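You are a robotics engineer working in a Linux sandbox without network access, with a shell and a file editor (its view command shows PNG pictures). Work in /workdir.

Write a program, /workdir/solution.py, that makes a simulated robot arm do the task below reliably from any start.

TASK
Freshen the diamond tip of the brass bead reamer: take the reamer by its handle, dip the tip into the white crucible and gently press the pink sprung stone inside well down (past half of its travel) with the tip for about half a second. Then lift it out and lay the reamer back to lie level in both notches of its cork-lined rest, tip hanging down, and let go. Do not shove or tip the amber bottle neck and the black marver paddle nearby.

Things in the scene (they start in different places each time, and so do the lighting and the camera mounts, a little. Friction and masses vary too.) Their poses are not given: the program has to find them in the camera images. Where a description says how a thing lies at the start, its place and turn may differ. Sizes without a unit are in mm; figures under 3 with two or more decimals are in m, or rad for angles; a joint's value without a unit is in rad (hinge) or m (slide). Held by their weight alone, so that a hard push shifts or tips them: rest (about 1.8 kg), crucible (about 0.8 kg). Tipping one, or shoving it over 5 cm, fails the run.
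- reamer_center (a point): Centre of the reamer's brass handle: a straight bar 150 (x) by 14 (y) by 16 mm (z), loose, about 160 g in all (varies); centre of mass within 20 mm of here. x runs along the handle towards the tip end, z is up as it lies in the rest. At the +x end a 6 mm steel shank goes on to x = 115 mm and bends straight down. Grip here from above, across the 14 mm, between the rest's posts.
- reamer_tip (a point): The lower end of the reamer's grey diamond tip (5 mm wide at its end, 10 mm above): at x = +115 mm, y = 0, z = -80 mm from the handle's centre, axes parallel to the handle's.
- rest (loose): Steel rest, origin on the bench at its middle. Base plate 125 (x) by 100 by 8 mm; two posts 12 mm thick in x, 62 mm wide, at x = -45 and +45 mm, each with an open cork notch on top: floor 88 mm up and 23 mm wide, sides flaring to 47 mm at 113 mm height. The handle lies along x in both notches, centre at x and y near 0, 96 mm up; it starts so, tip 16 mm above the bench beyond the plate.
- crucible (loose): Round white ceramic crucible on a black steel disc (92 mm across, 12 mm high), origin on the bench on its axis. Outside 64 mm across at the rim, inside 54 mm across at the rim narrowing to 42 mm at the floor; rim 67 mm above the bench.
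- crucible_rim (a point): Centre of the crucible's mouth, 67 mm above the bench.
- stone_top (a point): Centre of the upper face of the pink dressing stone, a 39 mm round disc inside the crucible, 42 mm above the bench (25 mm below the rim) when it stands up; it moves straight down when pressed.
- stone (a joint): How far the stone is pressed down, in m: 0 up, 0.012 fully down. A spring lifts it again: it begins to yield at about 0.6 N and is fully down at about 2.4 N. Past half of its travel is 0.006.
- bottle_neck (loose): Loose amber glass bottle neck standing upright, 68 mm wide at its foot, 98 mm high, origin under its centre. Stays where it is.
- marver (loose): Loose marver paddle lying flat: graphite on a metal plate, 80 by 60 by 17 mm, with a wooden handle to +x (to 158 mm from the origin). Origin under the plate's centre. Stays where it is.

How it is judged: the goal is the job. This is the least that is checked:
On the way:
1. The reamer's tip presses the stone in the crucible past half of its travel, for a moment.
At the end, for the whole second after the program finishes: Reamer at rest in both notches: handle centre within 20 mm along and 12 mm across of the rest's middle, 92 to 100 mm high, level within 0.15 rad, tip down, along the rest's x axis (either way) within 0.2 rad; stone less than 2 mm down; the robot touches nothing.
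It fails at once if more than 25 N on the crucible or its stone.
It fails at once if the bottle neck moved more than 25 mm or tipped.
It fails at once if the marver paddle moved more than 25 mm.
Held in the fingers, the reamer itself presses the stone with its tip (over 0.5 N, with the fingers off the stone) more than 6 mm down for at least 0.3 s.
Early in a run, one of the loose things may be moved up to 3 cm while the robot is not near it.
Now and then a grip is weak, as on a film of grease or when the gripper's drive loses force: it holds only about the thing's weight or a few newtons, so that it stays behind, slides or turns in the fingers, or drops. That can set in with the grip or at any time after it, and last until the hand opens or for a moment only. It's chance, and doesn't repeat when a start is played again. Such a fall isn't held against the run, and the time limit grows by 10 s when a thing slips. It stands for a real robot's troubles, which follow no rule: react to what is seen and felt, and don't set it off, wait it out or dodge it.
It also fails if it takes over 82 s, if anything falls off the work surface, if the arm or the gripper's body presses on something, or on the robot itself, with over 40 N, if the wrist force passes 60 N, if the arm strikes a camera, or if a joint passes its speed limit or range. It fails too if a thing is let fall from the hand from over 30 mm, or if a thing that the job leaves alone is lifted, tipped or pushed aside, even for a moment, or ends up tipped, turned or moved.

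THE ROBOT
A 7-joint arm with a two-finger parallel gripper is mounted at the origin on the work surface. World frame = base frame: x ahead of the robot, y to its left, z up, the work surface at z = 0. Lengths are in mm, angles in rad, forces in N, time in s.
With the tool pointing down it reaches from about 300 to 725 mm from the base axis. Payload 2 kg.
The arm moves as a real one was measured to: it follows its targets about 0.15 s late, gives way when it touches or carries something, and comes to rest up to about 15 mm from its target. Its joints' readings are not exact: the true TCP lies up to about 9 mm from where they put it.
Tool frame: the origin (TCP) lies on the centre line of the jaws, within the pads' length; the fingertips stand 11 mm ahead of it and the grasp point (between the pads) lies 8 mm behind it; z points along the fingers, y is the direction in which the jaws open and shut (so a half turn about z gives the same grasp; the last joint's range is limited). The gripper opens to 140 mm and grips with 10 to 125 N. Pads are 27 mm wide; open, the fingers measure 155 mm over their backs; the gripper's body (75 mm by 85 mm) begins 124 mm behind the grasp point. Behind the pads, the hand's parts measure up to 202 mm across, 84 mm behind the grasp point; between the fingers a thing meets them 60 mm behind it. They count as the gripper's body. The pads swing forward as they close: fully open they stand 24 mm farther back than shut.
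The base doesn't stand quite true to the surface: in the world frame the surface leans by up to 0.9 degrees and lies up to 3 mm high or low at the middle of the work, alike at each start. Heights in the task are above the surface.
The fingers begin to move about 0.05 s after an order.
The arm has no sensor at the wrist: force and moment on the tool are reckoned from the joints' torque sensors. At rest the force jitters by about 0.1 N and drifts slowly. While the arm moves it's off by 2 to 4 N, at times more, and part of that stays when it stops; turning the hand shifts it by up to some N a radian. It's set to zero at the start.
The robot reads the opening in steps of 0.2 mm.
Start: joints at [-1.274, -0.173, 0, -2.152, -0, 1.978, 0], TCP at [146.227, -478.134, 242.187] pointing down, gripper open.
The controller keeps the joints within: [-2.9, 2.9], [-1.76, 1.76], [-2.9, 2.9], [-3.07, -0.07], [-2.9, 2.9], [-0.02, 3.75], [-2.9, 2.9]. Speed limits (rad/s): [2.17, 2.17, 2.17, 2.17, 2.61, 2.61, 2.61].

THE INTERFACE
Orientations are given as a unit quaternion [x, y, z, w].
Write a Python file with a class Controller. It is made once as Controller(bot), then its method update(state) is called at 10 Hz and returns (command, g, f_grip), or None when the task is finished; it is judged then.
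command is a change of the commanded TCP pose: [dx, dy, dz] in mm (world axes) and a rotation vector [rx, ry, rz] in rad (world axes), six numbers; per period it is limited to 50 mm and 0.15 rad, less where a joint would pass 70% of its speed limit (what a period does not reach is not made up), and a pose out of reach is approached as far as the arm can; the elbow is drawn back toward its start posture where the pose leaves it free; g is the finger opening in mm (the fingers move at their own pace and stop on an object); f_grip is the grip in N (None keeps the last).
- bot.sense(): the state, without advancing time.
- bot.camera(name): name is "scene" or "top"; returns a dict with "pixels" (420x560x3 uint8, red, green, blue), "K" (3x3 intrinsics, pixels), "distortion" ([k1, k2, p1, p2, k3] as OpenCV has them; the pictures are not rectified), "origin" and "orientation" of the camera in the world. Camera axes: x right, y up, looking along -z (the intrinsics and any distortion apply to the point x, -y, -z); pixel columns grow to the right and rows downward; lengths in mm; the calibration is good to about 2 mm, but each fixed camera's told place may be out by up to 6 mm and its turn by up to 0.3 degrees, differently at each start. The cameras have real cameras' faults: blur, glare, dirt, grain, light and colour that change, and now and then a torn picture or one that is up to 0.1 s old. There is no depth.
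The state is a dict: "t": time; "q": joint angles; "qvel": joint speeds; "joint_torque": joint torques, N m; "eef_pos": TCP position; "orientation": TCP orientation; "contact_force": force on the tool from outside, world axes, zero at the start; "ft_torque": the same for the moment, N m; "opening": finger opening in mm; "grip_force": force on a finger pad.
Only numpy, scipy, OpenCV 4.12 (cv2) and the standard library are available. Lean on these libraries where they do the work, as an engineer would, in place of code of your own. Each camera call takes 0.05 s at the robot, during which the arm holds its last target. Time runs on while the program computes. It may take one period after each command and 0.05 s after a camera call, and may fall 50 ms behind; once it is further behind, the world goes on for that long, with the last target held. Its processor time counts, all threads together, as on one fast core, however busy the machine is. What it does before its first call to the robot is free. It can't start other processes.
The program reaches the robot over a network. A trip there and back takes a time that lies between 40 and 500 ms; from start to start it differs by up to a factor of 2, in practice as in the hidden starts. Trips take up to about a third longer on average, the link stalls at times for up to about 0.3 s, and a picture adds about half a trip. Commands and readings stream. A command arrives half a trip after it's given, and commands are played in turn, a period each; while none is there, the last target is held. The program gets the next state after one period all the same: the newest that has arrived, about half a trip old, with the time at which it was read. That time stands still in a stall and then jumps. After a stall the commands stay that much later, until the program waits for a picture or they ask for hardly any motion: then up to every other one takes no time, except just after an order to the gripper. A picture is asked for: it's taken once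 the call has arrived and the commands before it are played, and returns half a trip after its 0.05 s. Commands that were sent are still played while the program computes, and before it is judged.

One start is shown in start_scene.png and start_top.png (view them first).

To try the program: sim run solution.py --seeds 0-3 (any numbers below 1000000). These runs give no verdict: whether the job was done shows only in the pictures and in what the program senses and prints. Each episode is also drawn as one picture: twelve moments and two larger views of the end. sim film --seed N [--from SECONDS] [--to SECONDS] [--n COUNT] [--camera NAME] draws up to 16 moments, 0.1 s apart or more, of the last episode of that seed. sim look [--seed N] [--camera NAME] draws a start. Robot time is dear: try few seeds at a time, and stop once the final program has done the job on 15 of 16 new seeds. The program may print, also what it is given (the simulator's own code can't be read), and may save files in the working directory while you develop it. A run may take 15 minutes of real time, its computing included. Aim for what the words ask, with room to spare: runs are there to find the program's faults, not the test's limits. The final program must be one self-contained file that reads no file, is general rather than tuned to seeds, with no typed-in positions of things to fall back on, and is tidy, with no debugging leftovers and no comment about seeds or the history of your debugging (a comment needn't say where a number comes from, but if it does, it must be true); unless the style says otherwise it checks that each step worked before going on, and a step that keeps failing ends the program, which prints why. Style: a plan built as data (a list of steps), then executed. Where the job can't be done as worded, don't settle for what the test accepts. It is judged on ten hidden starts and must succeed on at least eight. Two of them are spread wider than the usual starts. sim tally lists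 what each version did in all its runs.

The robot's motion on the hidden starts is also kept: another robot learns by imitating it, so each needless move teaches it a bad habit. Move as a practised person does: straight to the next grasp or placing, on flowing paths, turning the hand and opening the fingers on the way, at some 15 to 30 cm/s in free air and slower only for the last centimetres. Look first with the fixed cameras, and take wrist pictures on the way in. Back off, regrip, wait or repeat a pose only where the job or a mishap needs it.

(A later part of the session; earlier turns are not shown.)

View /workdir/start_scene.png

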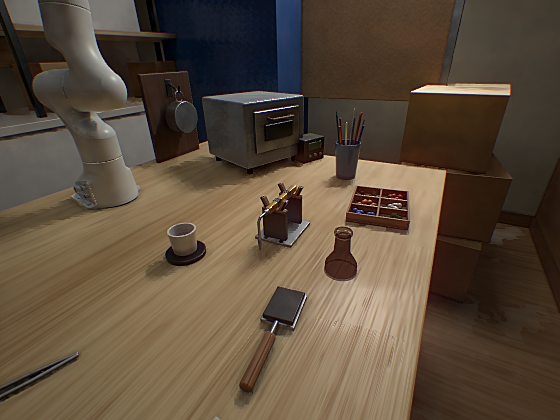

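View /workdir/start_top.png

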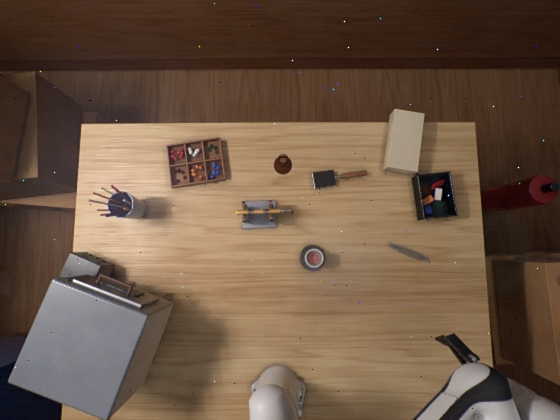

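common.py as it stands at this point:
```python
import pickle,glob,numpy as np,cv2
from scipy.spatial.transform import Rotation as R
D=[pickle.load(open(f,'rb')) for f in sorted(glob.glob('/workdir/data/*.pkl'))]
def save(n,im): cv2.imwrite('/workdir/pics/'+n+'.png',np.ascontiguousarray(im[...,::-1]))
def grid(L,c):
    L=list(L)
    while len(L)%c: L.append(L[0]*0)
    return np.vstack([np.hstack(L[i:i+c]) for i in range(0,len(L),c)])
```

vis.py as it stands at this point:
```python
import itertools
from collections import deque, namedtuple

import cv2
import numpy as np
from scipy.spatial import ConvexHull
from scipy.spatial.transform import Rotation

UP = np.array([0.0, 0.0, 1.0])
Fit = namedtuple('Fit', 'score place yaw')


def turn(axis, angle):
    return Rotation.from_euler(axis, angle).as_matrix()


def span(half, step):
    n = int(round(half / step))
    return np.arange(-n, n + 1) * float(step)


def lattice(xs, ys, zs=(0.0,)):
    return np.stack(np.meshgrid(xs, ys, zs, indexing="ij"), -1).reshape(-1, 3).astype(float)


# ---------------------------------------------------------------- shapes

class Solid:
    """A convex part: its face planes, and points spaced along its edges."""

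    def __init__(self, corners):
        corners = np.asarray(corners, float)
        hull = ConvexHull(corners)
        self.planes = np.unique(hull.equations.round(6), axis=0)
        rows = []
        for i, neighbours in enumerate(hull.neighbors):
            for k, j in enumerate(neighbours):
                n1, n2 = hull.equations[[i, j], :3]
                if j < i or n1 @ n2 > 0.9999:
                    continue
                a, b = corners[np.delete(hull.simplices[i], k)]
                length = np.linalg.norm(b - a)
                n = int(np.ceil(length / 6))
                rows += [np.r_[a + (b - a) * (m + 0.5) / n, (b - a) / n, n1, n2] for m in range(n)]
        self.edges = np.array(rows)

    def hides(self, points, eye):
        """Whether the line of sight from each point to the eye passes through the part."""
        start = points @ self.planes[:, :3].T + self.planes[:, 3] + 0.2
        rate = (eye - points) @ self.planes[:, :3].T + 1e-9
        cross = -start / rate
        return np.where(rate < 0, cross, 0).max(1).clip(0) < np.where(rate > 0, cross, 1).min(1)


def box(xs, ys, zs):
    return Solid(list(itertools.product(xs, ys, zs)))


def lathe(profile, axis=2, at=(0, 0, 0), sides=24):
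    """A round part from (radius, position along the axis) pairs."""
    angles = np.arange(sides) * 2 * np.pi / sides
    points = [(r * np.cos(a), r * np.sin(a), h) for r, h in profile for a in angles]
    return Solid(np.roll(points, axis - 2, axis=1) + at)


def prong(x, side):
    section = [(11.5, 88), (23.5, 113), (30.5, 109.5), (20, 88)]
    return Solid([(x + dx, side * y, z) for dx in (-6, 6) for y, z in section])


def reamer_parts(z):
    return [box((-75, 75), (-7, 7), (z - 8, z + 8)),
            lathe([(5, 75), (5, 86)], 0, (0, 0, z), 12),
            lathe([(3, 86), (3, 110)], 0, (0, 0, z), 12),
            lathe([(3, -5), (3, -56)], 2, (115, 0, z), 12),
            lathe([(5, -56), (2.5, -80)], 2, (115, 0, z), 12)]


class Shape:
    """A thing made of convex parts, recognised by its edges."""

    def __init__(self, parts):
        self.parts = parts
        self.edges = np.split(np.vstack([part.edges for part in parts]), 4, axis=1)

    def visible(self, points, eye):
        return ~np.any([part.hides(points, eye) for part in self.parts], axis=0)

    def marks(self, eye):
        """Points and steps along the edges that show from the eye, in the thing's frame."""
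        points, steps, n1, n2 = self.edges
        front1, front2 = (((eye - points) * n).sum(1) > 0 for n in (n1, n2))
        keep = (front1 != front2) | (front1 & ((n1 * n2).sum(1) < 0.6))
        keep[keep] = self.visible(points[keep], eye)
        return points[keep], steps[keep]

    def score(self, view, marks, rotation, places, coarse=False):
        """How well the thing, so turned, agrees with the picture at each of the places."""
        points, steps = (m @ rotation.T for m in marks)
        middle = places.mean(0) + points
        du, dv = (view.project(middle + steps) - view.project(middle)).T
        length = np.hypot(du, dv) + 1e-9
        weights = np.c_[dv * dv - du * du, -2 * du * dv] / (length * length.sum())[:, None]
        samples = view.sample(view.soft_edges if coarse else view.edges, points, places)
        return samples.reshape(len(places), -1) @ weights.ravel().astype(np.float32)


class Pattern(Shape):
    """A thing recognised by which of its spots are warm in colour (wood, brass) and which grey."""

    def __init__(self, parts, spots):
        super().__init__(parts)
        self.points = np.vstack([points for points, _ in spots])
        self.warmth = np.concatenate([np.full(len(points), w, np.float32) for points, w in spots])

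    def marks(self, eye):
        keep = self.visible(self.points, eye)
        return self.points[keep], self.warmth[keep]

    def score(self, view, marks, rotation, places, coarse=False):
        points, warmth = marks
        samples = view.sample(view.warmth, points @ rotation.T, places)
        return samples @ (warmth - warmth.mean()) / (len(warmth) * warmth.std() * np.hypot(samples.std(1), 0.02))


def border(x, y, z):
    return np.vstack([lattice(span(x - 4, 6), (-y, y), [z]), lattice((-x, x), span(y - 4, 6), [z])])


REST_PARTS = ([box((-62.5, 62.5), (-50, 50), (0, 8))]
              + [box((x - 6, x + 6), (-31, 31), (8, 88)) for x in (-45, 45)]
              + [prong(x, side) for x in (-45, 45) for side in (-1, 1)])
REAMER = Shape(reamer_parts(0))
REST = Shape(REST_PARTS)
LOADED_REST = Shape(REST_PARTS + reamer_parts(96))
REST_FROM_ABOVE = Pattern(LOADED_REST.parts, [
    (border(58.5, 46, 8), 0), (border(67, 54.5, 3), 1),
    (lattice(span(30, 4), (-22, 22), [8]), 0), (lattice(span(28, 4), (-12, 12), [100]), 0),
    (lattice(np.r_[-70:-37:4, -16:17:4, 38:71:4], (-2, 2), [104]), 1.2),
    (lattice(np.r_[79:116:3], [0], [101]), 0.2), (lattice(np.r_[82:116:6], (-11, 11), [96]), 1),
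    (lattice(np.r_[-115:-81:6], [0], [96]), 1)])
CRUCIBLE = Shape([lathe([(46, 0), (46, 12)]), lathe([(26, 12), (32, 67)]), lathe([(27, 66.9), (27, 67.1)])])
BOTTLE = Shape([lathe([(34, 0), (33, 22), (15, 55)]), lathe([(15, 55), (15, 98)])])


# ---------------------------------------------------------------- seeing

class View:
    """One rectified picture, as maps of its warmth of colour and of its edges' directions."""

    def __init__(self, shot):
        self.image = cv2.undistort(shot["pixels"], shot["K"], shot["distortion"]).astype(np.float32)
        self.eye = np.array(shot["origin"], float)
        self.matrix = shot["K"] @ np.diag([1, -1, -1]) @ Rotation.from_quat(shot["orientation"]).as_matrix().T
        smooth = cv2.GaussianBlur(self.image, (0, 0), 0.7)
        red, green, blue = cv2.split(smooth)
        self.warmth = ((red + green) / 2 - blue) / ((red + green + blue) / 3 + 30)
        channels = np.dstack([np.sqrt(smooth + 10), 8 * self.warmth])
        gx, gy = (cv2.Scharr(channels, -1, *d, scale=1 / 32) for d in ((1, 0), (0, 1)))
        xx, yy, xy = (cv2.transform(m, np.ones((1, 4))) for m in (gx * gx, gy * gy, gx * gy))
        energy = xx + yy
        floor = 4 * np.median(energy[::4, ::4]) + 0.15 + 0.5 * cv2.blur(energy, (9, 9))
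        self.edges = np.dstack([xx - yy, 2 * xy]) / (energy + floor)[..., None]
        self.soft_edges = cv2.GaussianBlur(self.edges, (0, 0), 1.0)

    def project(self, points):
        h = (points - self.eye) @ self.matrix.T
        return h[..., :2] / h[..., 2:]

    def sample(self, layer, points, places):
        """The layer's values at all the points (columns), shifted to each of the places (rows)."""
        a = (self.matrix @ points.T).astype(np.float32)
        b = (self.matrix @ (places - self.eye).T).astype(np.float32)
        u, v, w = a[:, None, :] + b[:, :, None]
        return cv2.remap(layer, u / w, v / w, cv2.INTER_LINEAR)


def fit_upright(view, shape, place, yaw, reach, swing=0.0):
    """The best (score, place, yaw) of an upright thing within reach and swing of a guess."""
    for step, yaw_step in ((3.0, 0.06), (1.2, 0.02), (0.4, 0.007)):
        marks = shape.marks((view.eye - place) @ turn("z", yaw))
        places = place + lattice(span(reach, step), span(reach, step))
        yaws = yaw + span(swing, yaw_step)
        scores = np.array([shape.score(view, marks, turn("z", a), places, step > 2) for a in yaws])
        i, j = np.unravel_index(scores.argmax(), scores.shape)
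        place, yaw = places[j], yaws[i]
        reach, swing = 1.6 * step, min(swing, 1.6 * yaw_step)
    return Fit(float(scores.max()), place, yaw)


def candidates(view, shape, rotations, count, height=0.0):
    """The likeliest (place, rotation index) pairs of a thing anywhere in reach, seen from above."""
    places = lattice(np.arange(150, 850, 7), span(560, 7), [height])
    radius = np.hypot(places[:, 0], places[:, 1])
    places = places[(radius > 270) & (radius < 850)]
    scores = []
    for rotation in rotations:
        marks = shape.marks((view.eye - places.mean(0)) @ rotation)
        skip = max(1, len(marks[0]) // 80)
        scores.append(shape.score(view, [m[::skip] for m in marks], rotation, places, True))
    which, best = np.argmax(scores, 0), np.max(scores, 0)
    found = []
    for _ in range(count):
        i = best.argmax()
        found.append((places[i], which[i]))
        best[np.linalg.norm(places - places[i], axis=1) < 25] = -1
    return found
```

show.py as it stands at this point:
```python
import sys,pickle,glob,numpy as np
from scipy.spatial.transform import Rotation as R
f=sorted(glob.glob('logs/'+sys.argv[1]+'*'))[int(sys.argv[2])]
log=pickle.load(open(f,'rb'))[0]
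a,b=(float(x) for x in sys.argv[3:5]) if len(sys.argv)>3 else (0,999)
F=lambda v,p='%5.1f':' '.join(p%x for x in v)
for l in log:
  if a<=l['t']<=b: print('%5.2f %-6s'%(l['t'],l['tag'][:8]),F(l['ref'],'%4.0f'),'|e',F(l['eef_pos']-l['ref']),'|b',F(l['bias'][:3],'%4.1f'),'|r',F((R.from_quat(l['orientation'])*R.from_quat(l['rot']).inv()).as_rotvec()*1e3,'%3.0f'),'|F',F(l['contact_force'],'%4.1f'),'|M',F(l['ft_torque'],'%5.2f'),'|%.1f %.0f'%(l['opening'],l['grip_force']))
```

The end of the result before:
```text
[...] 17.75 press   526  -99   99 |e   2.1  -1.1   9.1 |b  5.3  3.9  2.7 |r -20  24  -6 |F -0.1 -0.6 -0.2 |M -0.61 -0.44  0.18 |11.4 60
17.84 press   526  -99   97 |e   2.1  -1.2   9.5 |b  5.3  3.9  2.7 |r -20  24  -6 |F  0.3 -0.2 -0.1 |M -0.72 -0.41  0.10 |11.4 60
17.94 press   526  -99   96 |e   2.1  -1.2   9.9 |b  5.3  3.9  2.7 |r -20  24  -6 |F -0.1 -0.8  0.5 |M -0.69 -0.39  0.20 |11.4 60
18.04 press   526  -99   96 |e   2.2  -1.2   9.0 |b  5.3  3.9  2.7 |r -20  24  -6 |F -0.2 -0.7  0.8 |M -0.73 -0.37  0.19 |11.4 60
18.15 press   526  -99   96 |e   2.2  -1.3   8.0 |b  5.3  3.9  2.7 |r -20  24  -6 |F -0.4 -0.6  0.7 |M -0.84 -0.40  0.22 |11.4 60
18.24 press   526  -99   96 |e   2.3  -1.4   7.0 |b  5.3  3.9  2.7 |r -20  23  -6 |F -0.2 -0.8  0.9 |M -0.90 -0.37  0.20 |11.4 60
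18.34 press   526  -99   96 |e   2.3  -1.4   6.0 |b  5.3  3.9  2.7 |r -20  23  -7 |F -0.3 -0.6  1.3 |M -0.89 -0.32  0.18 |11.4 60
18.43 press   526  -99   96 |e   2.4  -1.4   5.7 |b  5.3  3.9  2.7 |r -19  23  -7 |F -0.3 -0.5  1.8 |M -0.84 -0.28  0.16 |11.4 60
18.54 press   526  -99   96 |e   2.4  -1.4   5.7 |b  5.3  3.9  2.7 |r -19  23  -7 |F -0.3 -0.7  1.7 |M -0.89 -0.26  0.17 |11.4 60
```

```bash
cd /workdir; python3 - <<'E'
s=open('vis.py').read()
a=s.index('REST_FROM_ABOVE = Pattern'); b=s.index('CRUCIBLE = Shape')
s=s[:a]+'''REST_FROM_ABOVE = Pattern(LOADED_REST.parts, [
    (border(58.5, 46, 8), 0), (border(67, 54.5, 3), 1),
    (lattice(span(30, 4), (-22, 22), [8]), 0), (lattice(span(28, 4), (-12, 12), [100]), 0),
    (lattice(np.r_[-64:-41:4, -10:11:4, 44:65:4], (-2, 2), [104]), 1.2)])
REAMER_FROM_ABOVE = Pattern(REAMER.parts, [
    (lattice(np.r_[-72:-37:3, -18:19:3, 39:73:3], [0], [8]), 1.3),
    (lattice(np.r_[-31:-22:2, 23:32:2], [0], [8]), 0.3),
    (lattice(np.r_[78:116:2], [0], [5]), 0.3),
    (lattice(np.r_[-115:-77:3, 122:132:3], [0]), 1), (lattice(np.r_[88:116:6], (-11, 11)), 1)])
'''+s[b:]
s=s.replace("Fit = namedtuple('Fit', 'score place yaw')",'''Fit = namedtuple("Fit", "score place yaw")
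Pose = namedtuple("Pose", "place rotation")

TIP = np.array([115.0, 0.0, -80.0])     # in the reamer's frame
SEAT_HEIGHT = 96.0                      # handle centre when it lies in the notches
RIM_HEIGHT = 67.0
STONE_HEIGHT = 42.0
STONE_TRAVEL = 12.0
CARRY_HEIGHT = 205.0                    # handle centre; the tip then clears rest, rim and bottle
GRASP_DEPTH = 8.0                       # the grasp point lies this far behind the TCP
OPEN = 55.0
GRIP_FORCE = 70.0
FAST, NEAR, CREEP = 280.0, 90.0, 20.0   # mm/s''')
s='''"""Freshen a bead reamer's tip on the sprung stone in a crucible, then lay it back in its rest.

Things are found by fitting models of their shapes to the two fixed cameras' pictures. The job
is the list PLAN at the end of the file. Lengths are in mm, angles in rad, forces in N.
"""
'''+s.replace("from scipy.spatial import","from scipy.linalg import null_space\nfrom scipy.spatial import")
open('vis.py','w').write(s)
E
cat > ctl.py <<'E'


def find_round(top, scene, shape):
    """A round thing's fits in the top and the scene picture."""
    fits = [fit_upright(top, shape, place, 0.0, 9) for place, _ in candidates(top, shape, [np.eye(3)], 3)]
    pairs = [(fit, fit_upright(scene, shape, fit.place, 0.0, 24)) for fit in fits]
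    return max(pairs, key=lambda pair: pair[0].score + pair[1].score)


def find_rest(top, scene):
    """The rest's fits in the top and the scene picture; its yaw may point either way."""
    yaws = np.arange(20) * np.pi / 20
    guesses = candidates(top, REST_FROM_ABOVE, [turn("z", yaw) for yaw in yaws], 3)
    above = max((fit_upright(top, REST_FROM_ABOVE, place, yaws[i], 18, 0.12) for place, i in guesses),
                key=lambda fit: fit.score)
    return above, fit_upright(scene, REST, above.place, above.yaw, 30, 0.06)


def fit_seated(view, shape, place, yaw, slides):
    """Scores of the reamer lying in a rest at this place, for each slide along the notches."""
    rotation = turn("z", yaw)
    seat = place + SEAT_HEIGHT * UP
    places = seat + lattice(slides, span(4, 1)) @ rotation.T
    scores = shape.score(view, shape.marks((view.eye - seat) @ rotation), rotation, places)
    return scores.reshape(len(slides), -1).max(1)


def fit_held(view, guess):
    """The (score, pose, pitch) of a reamer that may have slid or pitched between the pads."""
    # One picture gives no depth: search only the two likeliest directions that do show in it.
    spread = guess.rotation * [5.0, 2.5, 3.0]
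    basis = spread @ null_space(np.linalg.solve(spread, guess.place - view.eye)[None])
    basis = np.linalg.qr(basis)[0]
    place, pitch, reach, swing = guess.place, 0.0, 27, 1.4
    for step, pitch_step in ((3.0, 0.05), (1.2, 0.015), (0.5, 0.006)):
        marks = REAMER.marks((view.eye - place) @ guess.rotation @ turn("y", pitch))
        places = place + lattice(span(reach, step), span(reach, step))[:, :2] @ basis.T
        pitches = pitch + span(swing, pitch_step)
        scores = np.array([REAMER.score(view, marks, guess.rotation @ turn("y", a), places, step > 2)
                           for a in pitches])
        doubt = 0.001 * np.linalg.norm(places - guess.place, axis=1) + 0.05 * np.abs(pitches).clip(0, 0.4)[:, None]
        i, j = np.unravel_index((scores - doubt).argmax(), scores.shape)
        place, pitch, reach, swing = places[j], pitches[i], 1.7 * step, 1.7 * pitch_step
    return float(scores[i, j]), Pose(place, guess.rotation @ turn("y", pitch)), pitch


class Thing:
    """A thing standing on the bench, kept track of with the scene camera."""

    def __init__(self, shape, above, aslant, correction):
        self.shape, self.sighting = shape, aslant
        self.place, self.yaw = above.place + correction, above.yaw
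        self.scene_error = aslant.place - self.place

    def track(self, scene, swing=0.0):
        """Follow the thing if it has been moved; return whether it shows in the picture."""
        last = self.sighting
        fit = fit_upright(scene, self.shape, last.place, last.yaw, 42)
        if swing and (np.linalg.norm(fit.place - last.place) > 4 or fit.score < 0.75 * last.score):
            fit = fit_upright(scene, self.shape, last.place, last.yaw, 42, swing)
        if fit.score < 0.55 * last.score:
            return False
        if np.linalg.norm(fit.place - last.place) > 4 or abs(fit.yaw - last.yaw) > 0.07:
            self.place, self.yaw = fit.place - self.scene_error, self.yaw + fit.yaw - last.yaw
            self.sighting = fit
        return True


# ---------------------------------------------------------------- moving

PERIOD = 0.1
ACCELERATION = 550.0
POSE_SCALE = np.array([1.0, 1.0, 1.0, 250.0, 250.0, 250.0])    # mm of path that a unit counts for
# Modified Denavit-Hartenberg rows: link length, offset, twist in quarter turns.
LINKS = [(0, 333, 0), (0, 0, -1), (0, 316, 1), (82.5, 0, 1), (-82.5, 384, -1), (0, 0, 1), (88, 0, 1)]
JOINT_DRAG = np.array([3, 4, 3, 4, 11, 12, 12]) * 1e-3         # how far friction keeps a joint behind
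FINGERS_DOWN = turn("x", np.pi)


class Mishap(Exception):
    """A step didn't work."""


class Slipped(Mishap):
    """The reamer is still between the fingers, but not held as it should be."""


class Lost(Mishap):
    """The reamer is not in the fingers and has to be fetched."""


def wrap(angle):
    return (angle + np.pi) % (2 * np.pi) - np.pi


def attitude(pose):
    """The rotation of a hand pose [x, y, z, yaw, pitch, roll]; the identity points the fingers down."""
    return Rotation.from_euler("ZYX", pose[3:]).as_matrix()


def hand_pose(place, rotation):
    """The hand pose, its yaw unwrapped about the middle of the last joint's range."""
    yaw, pitch, roll = Rotation.from_matrix(rotation).as_euler("ZYX")
    bearing = np.arctan2(place[1], place[0])
    return np.r_[place, bearing + wrap(yaw - bearing), pitch, roll]


def wrist_twist(pose):
    """About how far from its middle the last joint stands in this pose."""
    return abs(np.arctan2(pose[1], pose[0]) - pose[3])


def raised(pose, height):
    return pose + np.r_[height * UP, 0, 0, 0]


def jacobian(q, tcp):
    rotation, origin, columns = np.eye(3), np.zeros(3), []
    for (length, offset, twist), angle in zip(LINKS, q):
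        origin = origin + length * rotation[:, 0]
        rotation = rotation @ turn("XZ", [twist * np.pi / 2, angle])
        origin = origin + offset * rotation[:, 2]
        columns.append(np.r_[np.cross(rotation[:, 2], tcp - origin), rotation[:, 2]])
    return np.array(columns).T


def trajectory(start, legs, end_speed=0.0):
    """Poses, a period apart, along legs of (goal, speed, distance over which its corner is rounded)."""
    corners = np.array([start] + [leg[0] for leg in legs]) * POSE_SCALE
    points, limits = [corners[0]], [legs[0][1]]
    for i, (_, speed, rounding) in enumerate(legs, 1):
        corner = corners[i]
        sides = corners[i - 1] - corner, corners[min(i + 1, len(legs))] - corner
        rooms = np.linalg.norm(points[-1] - corner), 0.6 * np.linalg.norm(sides[1])
        entry, leave = (corner + side * min(rounding, room) / (np.linalg.norm(side) + 1e-9)
                        for side, room in zip(sides, rooms))
        u = np.linspace(0, 1, 41)[1:, None]
        points += [*(points[-1] + u * (entry - points[-1])),
                   *((1 - u) ** 2 * entry + 2 * u * (1 - u) * corner + u ** 2 * leave)]
        limits += [speed] * 2 * len(u)
    distinct = np.r_[True, np.linalg.norm(np.diff(points, axis=0), axis=1) > 1e-4]
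    points, speeds = np.array(points)[distinct], np.array(limits, float)[distinct]
    if len(points) < 3:
        return [legs[-1][0]]
    steps = np.diff(points, axis=0)
    lengths = np.linalg.norm(steps, axis=1)
    bend = np.linalg.norm(np.diff(steps / lengths[:, None], axis=0), axis=1) * 2 / (lengths[1:] + lengths[:-1])
    speeds[1:-1] = np.minimum(speeds[1:-1], np.sqrt(1.5 * ACCELERATION / (bend + 1e-9)))
    speeds[[0, -1]] = 0.0, end_speed
    distance = np.r_[0, np.cumsum(lengths)]
    speeds = np.sqrt((speeds ** 2 + 2 * ACCELERATION * np.abs(distance - distance[:, None])).min(1))
    times = np.r_[0, np.cumsum(2 * lengths / (speeds[1:] + speeds[:-1]))]
    ticks = np.linspace(0, times[-1], int(np.ceil(times[-1] / PERIOD)) + 1)[1:]
    return np.array([np.interp(ticks, times, column) for column in points.T]).T / POSE_SCALE


class Arm:
    """Steers the hand to `goal`, making up for the joints' friction and sag.

    Its motions are generators that yield once a period.
    """

    def __init__(self, state):
        self.state = state
        self.goal = self.pose
        self.sent = Pose(self.goal[:3], attitude(self.goal))
        self.trail = deque([self.goal] * 8, maxlen=8)
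        self.drag = np.zeros(7)
        self.trim = np.zeros(6)
        self.touching = False
        self.opening = state["opening"]

    @property
    def pose(self):
        rotation = Rotation.from_quat(self.state["orientation"]).as_matrix()
        return hand_pose(self.state["eef_pos"], rotation @ FINGERS_DOWN)

    @property
    def force(self):
        return np.array(self.state["contact_force"])

    @staticmethod
    def difference(to, start):
        return np.r_[to[:3] - start[:3], Rotation.from_matrix(attitude(to) @ attitude(start).T).as_rotvec()]

    def command(self):
        """This period's change of the commanded pose."""
        matrix = jacobian(self.state["q"], self.state["eef_pos"])
        joint_steps = np.linalg.pinv(matrix) @ self.difference(self.goal, self.trail[-1])
        self.drag = np.clip(self.drag + joint_steps / 0.004, -1, 1)
        self.trail.append(self.goal)
        trail, pose = np.array(self.trail), self.pose
        if not self.touching and np.linalg.norm((trail[4] - trail[2]) * POSE_SCALE) < 32:
            # Readings are late by an unknown time, so compare with the nearest of the recent goals.
            recent = np.linspace(trail[:-3], trail[1:-2], 12).reshape(-1, 6)
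            nearest = recent[np.linalg.norm((recent - pose) * POSE_SCALE, axis=1).argmin()]
            error = self.difference(nearest, pose) * POSE_SCALE
            error = (error - error.clip(-0.4, 0.4)).clip(-8, 8)
            self.trim = (self.trim * POSE_SCALE + 0.15 * error).clip(-15, 15) / POSE_SCALE
        lead = self.trim + matrix @ (JOINT_DRAG * self.drag)
        last = self.sent
        self.sent = Pose(self.goal[:3] + lead[:3], Rotation.from_rotvec(lead[3:]).as_matrix() @ attitude(self.goal))
        return np.r_[self.sent.place - last.place, Rotation.from_matrix(self.sent.rotation @ last.rotation.T).as_rotvec()]

    def move(self, *legs, end_speed=0.0, until=lambda: False):
        """Follow the legs; return True if the condition stopped the move."""
        for self.goal in trajectory(self.goal, legs, end_speed):
            yield
            if until():
                return True
        return False

    def settle(self, tolerance, patience):
        """Let the hand catch up with its goal, for at most so many periods."""
        for _ in range(patience):
            if np.linalg.norm(self.pose[:3] - self.goal[:3]) < tolerance:
                return
            yield

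    def fingers(self, opening, done):
        """Move the fingers; return whether the state came to meet the condition."""
        self.opening = opening
        for _ in range(15):
            yield
            if done(self.state):
                return True
        return False


# ---------------------------------------------------------------- the job

class Job:
    """What is known of the scene, and the steps: generators that raise a Mishap if they fail."""

    def __init__(self, bot, arm):
        self.bot, self.arm = bot, arm
        self.rest = self.crucible = self.bottle = None
        self.lying = None       # the reamer's pose while it is not held
        self.hold = None        # its pose in the hand's frame while it is
        self.seen_hold = None   # the same as last seen by the scene camera
        self.seated_score = 0.0
        self.pressed = False

    def look(self, name):
        shot = self.bot.camera(name)
        self.arm.state = self.bot.sense()
        return View(shot)

    def in_hand(self, reamer):
        pose = self.arm.pose
        return Pose((reamer.place - pose[:3]) @ attitude(pose), attitude(pose).T @ reamer.rotation)

    def reamer(self, hold):
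        pose = self.arm.pose
        return Pose(pose[:3] + attitude(pose) @ hold.place, attitude(pose) @ hold.rotation)

    def tip_height(self):
        reamer = self.reamer(self.seen_hold)
        return (reamer.place + reamer.rotation @ TIP)[2]

    @staticmethod
    def hand_for(hold, place, yaw):
        """The hand pose that puts the reamer, so held, level at this place and yaw."""
        rotation = turn("z", yaw) @ hold.rotation.T
        return hand_pose(place - rotation @ hold.place, rotation)

    def watch(self):
        """Checks made every period."""
        if self.hold is not None and self.arm.state["opening"] < 5:
            self.hold = None
            raise Lost("the reamer slipped out of the fingers")

    def inspect_hold(self, scene, near):
        """See how the reamer sits in the fingers; return how far it has pitched and slid."""
        guess = self.reamer(self.hold)
        score, seen, pitch = fit_held(scene, Pose(guess.place + near.scene_error, guess.rotation))
        if score < 0.2:
            raise Mishap("the reamer doesn't show in the hand")
        self.seen_hold = self.in_hand(Pose(seen.place - near.scene_error, seen.rotation))
        slide = np.linalg.norm(self.seen_hold.place - self.hold.place)
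        if abs(pitch) > 0.06 or slide > 8:
            self.hold = self.seen_hold
        return abs(pitch), slide

    def find_seated(self, scene, top=None):
        """The (score, pose) of the reamer, taking it to lie in the rest."""
        slides, options = span(30, 1), []
        for yaw in (self.rest.yaw, self.rest.yaw + np.pi):
            scores = fit_seated(scene, REAMER, self.rest.sighting.place, yaw, slides)
            if top:
                scores = scores + fit_seated(top, REAMER_FROM_ABOVE, self.rest.place - self.correction, yaw, slides)
            rotation = turn("z", yaw)
            place = self.rest.place + rotation @ [slides[scores.argmax()], 0, SEAT_HEIGHT]
            options.append((scores.max(), Pose(place, rotation)))
        return max(options, key=lambda option: option[0])

    def grasp_pose(self):
        place = self.lying.place - GRASP_DEPTH * UP
        poses = [hand_pose(place, self.lying.rotation @ turn("z", half_turn)) for half_turn in (0, np.pi)]
        return min(poses, key=lambda pose: (wrist_twist(pose) > 2.6, abs(pose[3] - self.arm.goal[3])))

    def dip_pose(self, hold, yaw, tip_height):
        return self.hand_for(hold, self.crucible.place + tip_height * UP - turn("z", yaw) @ TIP, yaw)

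    def dip_yaw(self):
        """The reamer's yaw for the dip: the least turn that keeps the handle off rest and bottle."""
        heading = self.reamer(self.hold).rotation[:, 0]
        now = np.arctan2(heading[1], heading[0])
        posts = self.rest.place + lattice((-45, 0, 45), (-30, 0, 30)) @ turn("z", self.rest.yaw).T

        def cost(yaw):
            pose = self.dip_pose(self.hold, yaw, STONE_HEIGHT)
            handle = self.crucible.place - lattice(np.arange(40, 191, 10), [0]) @ turn("z", yaw).T
            margins = (np.linalg.norm(handle[:, None] - posts, axis=2).min() - 40,
                       np.linalg.norm(handle - self.bottle.place, axis=1).min() - 65,
                       190 - abs(np.hypot(*pose[:2]) - 515), 200 * (2.65 - wrist_twist(pose)))
            return abs(yaw - now) - 0.2 * np.minimum(margins, 0).sum()

        return min(now + span(3.1, 0.1), key=cost)

    def seat_pose(self):
        poses = [self.hand_for(self.hold, self.rest.place + SEAT_HEIGHT * UP, self.rest.yaw + half_turn)
                 for half_turn in (0, np.pi)]
        return min(poses, key=lambda pose: (wrist_twist(pose) > 2.8, abs(pose[3] - self.arm.goal[3])))

    def carry_to(self, goal):
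        """Lift the reamer clear, swing it over and let it down to the goal, in one arc."""
        def aloft(pose):
            centre = pose[:3] + attitude(pose) @ self.hold.place
            droop = max(0, TIP[2] - (attitude(pose) @ self.hold.rotation @ TIP)[2])
            return raised(pose, max(0, CARRY_HEIGHT + droop - centre[2]))

        start = self.arm.goal
        if np.linalg.norm(((goal - start) * POSE_SCALE)[[0, 1, 3, 4]]) < 10:
            yield from self.arm.move((goal, NEAR, 0))
        else:
            for i, _ in enumerate(self.arm.move((aloft(start), 200, 50), (aloft(goal), FAST, 50), (goal, 150, 0))):
                self.arm.touching = i < 6
                yield
        self.arm.touching = False
        yield from self.arm.settle(4, 3)

    def survey(self):
        """Find rest, reamer, crucible and bottle with both cameras."""
        top, scene = self.look("top"), self.look("scene")
        found = {"rest": (REST, *find_rest(top, scene)),
                 "crucible": (CRUCIBLE, *find_round(top, scene, CRUCIBLE)),
                 "bottle neck": (BOTTLE, *find_round(top, scene, BOTTLE))}
        for name, (_, above, aslant) in found.items():
            if above.score + aslant.score < (0.8 if name == "rest" else 0.7):
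                yield
                raise Mishap(f"the {name} doesn't show in the pictures")
        # Both mounts are a little off. The scene camera is trusted less along its line of sight.
        gap = np.mean([aslant.place - above.place for _, above, aslant in found.values()], axis=0)
        sight = (found["rest"][1].place - scene.eye) * [1, 1, 0]
        self.correction = 0.55 * gap - 0.3 * sight * (gap @ sight) / (sight @ sight)
        self.rest, self.crucible, self.bottle = (Thing(*fits, self.correction) for fits in found.values())
        self.lying = self.find_seated(scene, top)[1]
        self.seated_score = self.find_seated(scene)[0]

    def reach(self):
        """Bring the open hand above the handle."""
        self.arm.opening, self.arm.touching = OPEN, False
        grasp = self.grasp_pose()
        far = np.linalg.norm((grasp - self.arm.goal)[:2]) > 60
        yield from self.arm.move(*[(raised(grasp, 105), FAST, 80)] * far, (raised(grasp, 55), 200, 0))

    def check_rest(self):
        """Look whether the rest still stands where it was found."""
        before = turn("z", self.rest.yaw)
        local = Pose((self.lying.place - self.rest.place) @ before, before.T @ self.lying.rotation)
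        scene = self.look("scene")
        if not self.rest.track(scene, 0.3):
            yield
            raise Mishap("the rest doesn't show in the picture")
        after = turn("z", self.rest.yaw)
        self.lying = Pose(self.rest.place + after @ local.place, after @ local.rotation)
        self.crucible.track(scene)
        self.bottle.track(scene)

    def grip(self):
        """Go down between the posts and close the fingers on the handle."""
        grasp = self.grasp_pose()
        yield from self.arm.move((raised(grasp, 38), NEAR, 12), (grasp, NEAR, 0))
        yield from self.arm.settle(4, 10)
        if np.linalg.norm((self.arm.pose - grasp)[:3]) > 9:
            raise Lost("the hand didn't get down to the handle")
        self.arm.touching = True
        firm = yield from self.arm.fingers(0.0, lambda state: state["grip_force"] > 0.7 * GRIP_FORCE)
        if not (firm and 8 < self.arm.state["opening"] < 18):
            raise Lost("the fingers didn't get a firm hold of the handle")
        self.hold = self.in_hand(self.lying)
        # The pads square the handle up to themselves, all but its pitch.
        along = self.hold.rotation[:, 0]
        square = turn("ZY", [0 if along[0] > 0 else np.pi, -np.arcsin(along[2])])
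        self.hold = self.seen_hold = Pose(self.hold.place, square)

    def carry_to_crucible(self):
        self.yaw = self.dip_yaw()
        yield from self.carry_to(self.dip_pose(self.hold, self.yaw, RIM_HEIGHT + 20))

    def aim(self):
        """See tip and crucible in one picture, so that the camera's and the arm's errors cancel."""
        scene = self.look("scene")
        if not self.crucible.track(scene):
            yield
            raise Mishap("the crucible doesn't show in the picture")
        pitch, slide = self.inspect_hold(scene, self.crucible)
        if pitch > 0.12 or slide > 14:
            raise Slipped("the reamer has shifted in the fingers")

    def press(self):
        """Dip the tip, feel the stone down to the end of its spring and keep it there."""
        arm = self.arm
        jaws = self.reamer(self.hold).rotation[:, 1]
        lever = abs((self.hold.place + self.hold.rotation @ TIP)[0]) / 1000

        def tip_force():
            # The moment about the jaws tells the force on the tip far better than the force reading.
            return -(arm.state["ft_torque"] @ jaws) / lever

        mouth, inside = (self.dip_pose(self.seen_hold, self.yaw, h) for h in (RIM_HEIGHT + 10, STONE_HEIGHT + 8))
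        readings = [tip_force()]

        def struck():
            readings.append(tip_force())
            return readings[-1] - np.median(readings) > 3

        if (yield from arm.move((mouth, NEAR, 6), (inside, 60, 0), end_speed=CREEP, until=struck)):
            raise Mishap("the tip met the crucible's rim")
        since = None
        for _ in range(60):
            if self.tip_height() > STONE_HEIGHT + 8 and struck():
                raise Mishap("the tip met the crucible's rim")
            force = tip_force() - np.median(readings[-8:])
            arm.touching = arm.touching or self.tip_height() < STONE_HEIGHT + 4
            since = (since or arm.state["t"]) if force > 2.2 else None
            if since and arm.state["t"] - since > 0.25:
                break
            if self.tip_height() < STONE_HEIGHT - STONE_TRAVEL - 10:
                raise Slipped("the stone isn't felt, so the reamer must be giving way")
            arm.goal = raised(arm.goal, -CREEP * PERIOD * np.clip((2.7 - force) / 2, -0.3, 1))
            yield
        else:
            raise Slipped("the press didn't build up")
        if self.tip_height() > STONE_HEIGHT - 2:
            raise Mishap("the tip was stopped above the stone")
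        self.pressed = True

    def carry_to_rest(self):
        yield from self.carry_to(raised(self.seat_pose(), 48))

    def line_up(self):
        """Look at rest and reamer, and level the reamer if it has turned in the fingers."""
        scene = self.look("scene")
        self.rest.track(scene, 0.3)
        pitch, _ = self.inspect_hold(scene, self.rest)
        if pitch > 0.12:
            yield from self.arm.move((raised(self.seat_pose(), 48), 150, 0))

    def lay_down(self):
        """Lower the handle until the notches bear it."""
        arm, seat = self.arm, self.seat_pose()
        readings = [arm.force[2]]

        def borne(load):
            if arm.pose[2] > seat[2] + 12:
                readings.append(arm.force[2])
            arm.touching = arm.pose[2] < seat[2] + 12
            return arm.force[2] - np.median(readings) > load

        if not (yield from arm.move((raised(seat, 32), NEAR, 10), (raised(seat, 6), 70, 0),
                                    end_speed=CREEP, until=lambda: borne(7))):
            yield from arm.move((raised(seat, -12), CREEP, 0), until=lambda: borne(3.5))
        if arm.pose[2] > seat[2] + 14:
            raise Mishap("the handle was stopped above the notches")

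    def let_go(self):
        """Open the fingers and draw the hand up."""
        self.lying, self.hold = self.reamer(self.hold), None
        if not (yield from self.arm.fingers(OPEN, lambda state: state["opening"] > 20)):
            raise Mishap("the fingers didn't open")
        yield from self.arm.move((raised(self.arm.goal, 75), 200, 0))

    def check_seated(self):
        """See that the reamer lies in the middle of its rest."""
        score, self.lying = self.find_seated(self.look("scene"))
        if score < 0.6 * self.seated_score:
            yield
            raise Mishap("the reamer doesn't show in its rest")
        if np.linalg.norm((self.lying.place - self.rest.place)[:2]) > 16:
            raise Lost("the reamer lies too far along the rest")
        if not self.pressed:
            raise Lost("the stone is still to be pressed")

    def search(self):
        """Open the hand, draw back and find the reamer again."""
        self.arm.opening, self.arm.touching = OPEN, False
        yield from self.arm.move((raised(self.arm.goal, max(0, 150 - self.arm.goal[2])), 200, 0))
        score, self.lying = self.find_seated(self.look("scene"))
        if score < 0.6 * self.seated_score:
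            raise Mishap("the reamer isn't in its rest")


# A step names where the plan goes on if it fails in a given way; otherwise it is tried again.
# Steps for mishaps are passed over unless a failure leads to them.
Step = namedtuple("Step", "action fallbacks for_mishap", defaults=({}, False))
TRIES = 4
PLAN = [
    Step(Job.survey),
    Step(Job.search, for_mishap=True),
    Step(Job.reach),
    Step(Job.check_rest),
    Step(Job.grip, {Lost: Job.search}),
    Step(Job.carry_to_crucible, {Lost: Job.search}),
    Step(Job.aim, {Lost: Job.search, Slipped: Job.carry_to_rest}),
    Step(Job.press, {Lost: Job.search, Slipped: Job.carry_to_rest, Mishap: Job.carry_to_crucible}),
    Step(Job.carry_to_rest, {Lost: Job.search}),
    Step(Job.line_up, {Lost: Job.search}),
    Step(Job.lay_down, {Lost: Job.search, Mishap: Job.carry_to_rest}),
    Step(Job.let_go),
    Step(Job.check_seated, {Lost: Job.grip}),
]


class Controller:
    def __init__(self, bot):
        self.arm = Arm(bot.sense())
        self.job = Job(bot, self.arm)
        self.periods = self.execute(PLAN)

    def execute(self, plan):
        actions = [step.action for step in plan]
        failures = dict.fromkeys(actions, 0)
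        index = 0
        while index < len(plan):
            step = plan[index]
            try:
                for _ in step.action(self.job):
                    yield True
                    self.job.watch()
            except Mishap as mishap:
                failures[step.action] += 1
                print(f"{self.arm.state['t']:.1f} s, {step.action.__name__}: {mishap}")
                if failures[step.action] == TRIES:
                    print(f"Giving up: {step.action.__name__} failed {TRIES} times.")
                    return
                index = actions.index(step.fallbacks.get(type(mishap), step.action))
            else:
                index += 1
                while index < len(plan) and plan[index].for_mishap:
                    index += 1
        print("Done: the stone was pressed and the reamer lies in its rest.")

    def update(self, state):
        self.arm.state = state
        if not next(self.periods, False):
            return None
        return self.arm.command(), self.arm.opening, GRIP_FORCE
E
cat > devtail.py <<'E'

# ---- development logging (not part of the solution)
import pickle as _pk, time as _tm
np.set_printoptions(precision=2,suppress=True,linewidth=200)
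_C=Controller; _LOG=[]; _SH=[]; _TAG=['']; _FITS=[]
class _Bot:
    def __init__(s,b): s.b=b
    def sense(s): return s.b.sense()
    def camera(s,n):
        import sys
        sh=s.b.camera(n); _SH.append((sys._getframe(2).f_code.co_name,n,sh,s.b.sense())); return sh
_fh=fit_held
def fit_held(v,g,*a):
    r=_fh(v,g,*a); _FITS.append((len(_SH)-1,tuple(g),tuple(r[1]))); print(' held %.2f'%r[0],(r[1].place-g.place)@g.rotation,'pitch %.3f'%r[2]); return r
_tr=Thing.track
def _track(s,*a):
    p=s.place.copy();y=s.yaw; r=_tr(s,*a)
    if not r or (p!=s.place).any(): print(' track',{id(REST):'rest',id(CRUCIBLE):'cruc',id(BOTTLE):'bottle'}[id(s.shape)],r,s.place-p,'%.3f'%(s.yaw-y),'t',_SH[-1][3]['t'])
    return r
Thing.track=_track
_fs=Job.find_seated
def _find(s,*a):
    r=_fs(s,*a); print(' seated %.2f slide %.0f yaw %.2f'%(r[0],(r[1].place-s.rest.place)@r[1].rotation[:,0],np.arctan2(r[1].rotation[1,0],r[1].rotation[0,0])),end=';'); return r
Job.find_seated=_find
class Controller(_C):
    def __init__(s,b): super().__init__(_Bot(b)); s.name='logs/run%d.pkl'%_tm.time_ns(); print(s.name); s.f=open(s.name,'wb'); s.n=0
    def update(s,st):
        r=super().update(st); fr=s.periods.gi_frame
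        tag=fr.f_locals['step'].action.__name__ if fr else 'end'
        a=s.arm;j=s.job
        if tag!=_TAG[0]:
            if _TAG[0]=='survey' and j.rest: print(' rest',j.rest.place[:2],'cruc',j.crucible.place[:2])
            if _TAG[0]=='grip' and j.hold: print(' hold',j.hold.place,'t',st['t'])
            if _TAG[0]=='press' and j.hold: rm=j.reamer(j.seen_hold); print(' pressed tip',rm.place+rm.rotation@TIP-j.crucible.place,'t',st['t'])
            if _TAG[0]=='lay_down' and not j.hold: print(' laid',(j.lying.place-j.rest.place)@turn('z',j.rest.yaw),'t',st['t'])
            _TAG[0]=tag
        l=dict(st,ref=a.goal[:3].copy(),bias=a.trim.copy(),rot=Rotation.from_matrix(attitude(a.goal)@FINGERS_DOWN).as_quat(),tag=tag.replace('carry_',''))
        _pk.dump((l,_SH[s.n:],_FITS[:]),s.f); s.f.flush(); s.n=len(_SH); _FITS.clear()
        return _inject(s,st,tag,r) if r and '_inject' in globals() else r
E
cat > mk.sh <<'E'
cat vis.py ctl.py > solution.py; cat solution.py devtail.py > dev.py
E
cat >> common.py <<'E'
def load(f):
    log,sh,fits=[],[],[]; h=open(f,'rb')
    while 1:
        try: a,b,c=pickle.load(h)
        except Exception: return log,sh,fits
        log.append(a); sh+=b; fits+=c
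E
sed -i "s/^log=.*/from common import load; log=load(f)[0]/; s/'logs\/'+sys.argv\[1\]+'\*'/'logs\/*'+sys.argv[1]+'*'/" show.py
sh mk.sh; cat > t6.py <<'E'
from common import *
from solution import *
import time
np.set_printoptions(precision=2,suppress=True,linewidth=200)
class B:
    def __init__(s,d): s.d=d
    def sense(s): return s.d['st']
    def camera(s,n): return s.d[n][1]
for n,d in enumerate(D):
    c=Controller(B(d)); t=time.process_time(); c.update(d['st']); t=time.process_time()-t; j=c.job
    T,S=View(d['top'][1]),View(d['scene'][1]); sl=span(30,1); o=[]
    for y in(j.rest.yaw+np.pi,j.rest.yaw):
        a=fit_seated(S,REAMER,j.rest.sighting.place,y,sl); b=fit_seated(T,REAMER_FROM_ABOVE,j.rest.place-j.correction,y,sl)
        o+=['%.2f@%3d %.2f@%3d |'%(a.max(),sl[a.argmax()],b.max(),sl[b.argmax()])]
    print(n,*o,j.grasp_pose(),np.array([f.score for f in find_rest(T,S)+find_round(T,S,CRUCIBLE)+find_round(T,S,BOTTLE)]),'%.2f'%t)
E
OPENBLAS_NUM_THREADS=1 python3 t6.py
```

```text
Traceback (most recent call last):
  File "/workdir/t6.py", line 10, in <module>
    c=Controller(B(d)); t=time.process_time(); c.update(d['st']); t=time.process_time()-t; j=c.job
                                               ~~~~~~~~^^^^^^^^^
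  File "/workdir/solution.py", line 785, in update
    if not next(self.periods, False):
           ~~~~^^^^^^^^^^^^^^^^^^^^^
  File "/workdir/solution.py", line 767, in execute
    for _ in step.action(self.job):
             ~~~~~~~~~~~^^^^^^^^^^
  File "/workdir/solution.py", line 594, in reach
    yield from self.arm.move(*[(raised(grasp, 105), FAST, 80)] * far, (raised(grasp, 55), 200, 0))
                              ~~~~~~~~~~~~~~~~~~~~~~~~~~~~~~~~~^~~~~
TypeError: can't multiply sequence by non-int of type 'numpy.bool'
```

```bash
cd /workdir; python3 - <<'E'
s=open('ctl.py').read()
s=s.replace('''        far = np.linalg.norm((grasp - self.arm.goal)[:2]) > 60
        yield from self.arm.move(*[(raised(grasp, 105), FAST, 80)] * far, (raised(grasp, 55), 200, 0))''','''        legs = [(raised(grasp, 105), FAST, 80)] if np.linalg.norm((grasp - self.arm.goal)[:2]) > 60 else []
        yield from self.arm.move(*legs, (raised(grasp, 55), 200, 0))''')
open('ctl.py','w').write(s)
E
sh mk.sh; wc -l solution.py vis.py ctl.py; OPENBLAS_NUM_THREADS=1 python3 t6.py
```

```text
  787 solution.py
  228 vis.py
  559 ctl.py
 1574 total
0 0.33@  6 0.84@  4 | 0.22@-26 0.34@ -3 | [587.31 146.14  88.    -1.96   0.     0.  ] [0.88 0.31 0.63 0.49 0.55 0.46] 0.53
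1 0.26@ -7 0.87@ -5 | 0.12@ 13 0.38@  4 | [449.92 335.37  88.    -1.21   0.     0.  ] [0.93 0.35 0.62 0.6  0.54 0.55] 0.38
2 0.24@ -4 0.89@ -8 | 0.20@-24 0.62@  7 | [623.74  76.82  88.    -1.75   0.     0.  ] [0.92 0.2  0.64 0.55 0.54 0.47] 0.39
3 0.34@  0 0.92@  0 | 0.21@-30 0.54@ -1 | [552.48  78.1   88.    -1.92   0.     0.  ] [0.94 0.28 0.57 0.62 0.56 0.55] 0.41
4 0.30@  1 0.93@  0 | 0.18@-30 0.54@  0 | [589.18 142.62  88.    -1.9    0.     0.  ] [0.92 0.32 0.6  0.64 0.53 0.56] 0.37
5 0.25@ -6 0.87@ -6 | 0.22@-20 0.69@  5 | [530.21  73.73  88.    -1.5    0.     0.  ] [0.9  0.33 0.64 0.64 0.56 0.56] 0.38
6 0.38@  8 0.89@  5 | 0.31@-19 0.65@ -6 | [523.   130.24  88.    -1.66   0.     0.  ] [0.92 0.27 0.6  0.55 0.54 0.58] 0.39
7 0.31@  0 0.91@ -5 | 0.26@-26 0.40@  4 | [553.51 205.44  88.    -1.79   0.     0.  ] [0.92 0.27 0.65 0.62 0.54 0.55] 0.39
8 0.33@  3 0.87@  3 | 0.24@ -8 0.61@ -4 | [544.64 201.38  88.    -1.35   0.     0.  ] [0.93 0.31 0.62 0.61 0.58 0.52] 0.40
9 0.28@ -4 0.72@  4 | 0.15@ -1 0.79@ -3 | [611.43 100.59  88.    -1.32   0.     0.  ] [0.85 0.37 0.61 0.59 0.53 0.58] 0.38
10 0.31@  0 0.91@ -1 | 0.21@-29 0.65@  0 | [534.3  184.79  88.    -1.84   0.     0.  ] [0.94 0.29 0.64 0.63 0.58 0.57] 0.37
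11 0.35@ -7 0.40@ -5 | 0.23@  7 0.64@  4 | [572.22  56.28  88.    -1.94   0.     0.  ] [0.74 0.33 0.6  0.65 0.54 0.55] 0.39
12 0.25@ -9 0.88@ -9 | 0.22@-27 0.44@ 10 | [596.79 259.87  88.    -1.77   0.     0.  ] [0.9  0.26 0.62 0.65 0.55 0.55] 0.39
13 0.21@  2 0.88@ -5 | 0.15@-30 0.41@  3 | [438.39 287.42  88.    -1.82   0.     0.  ] [0.89 0.28 0.62 0.66 0.57 0.56] 0.38
```

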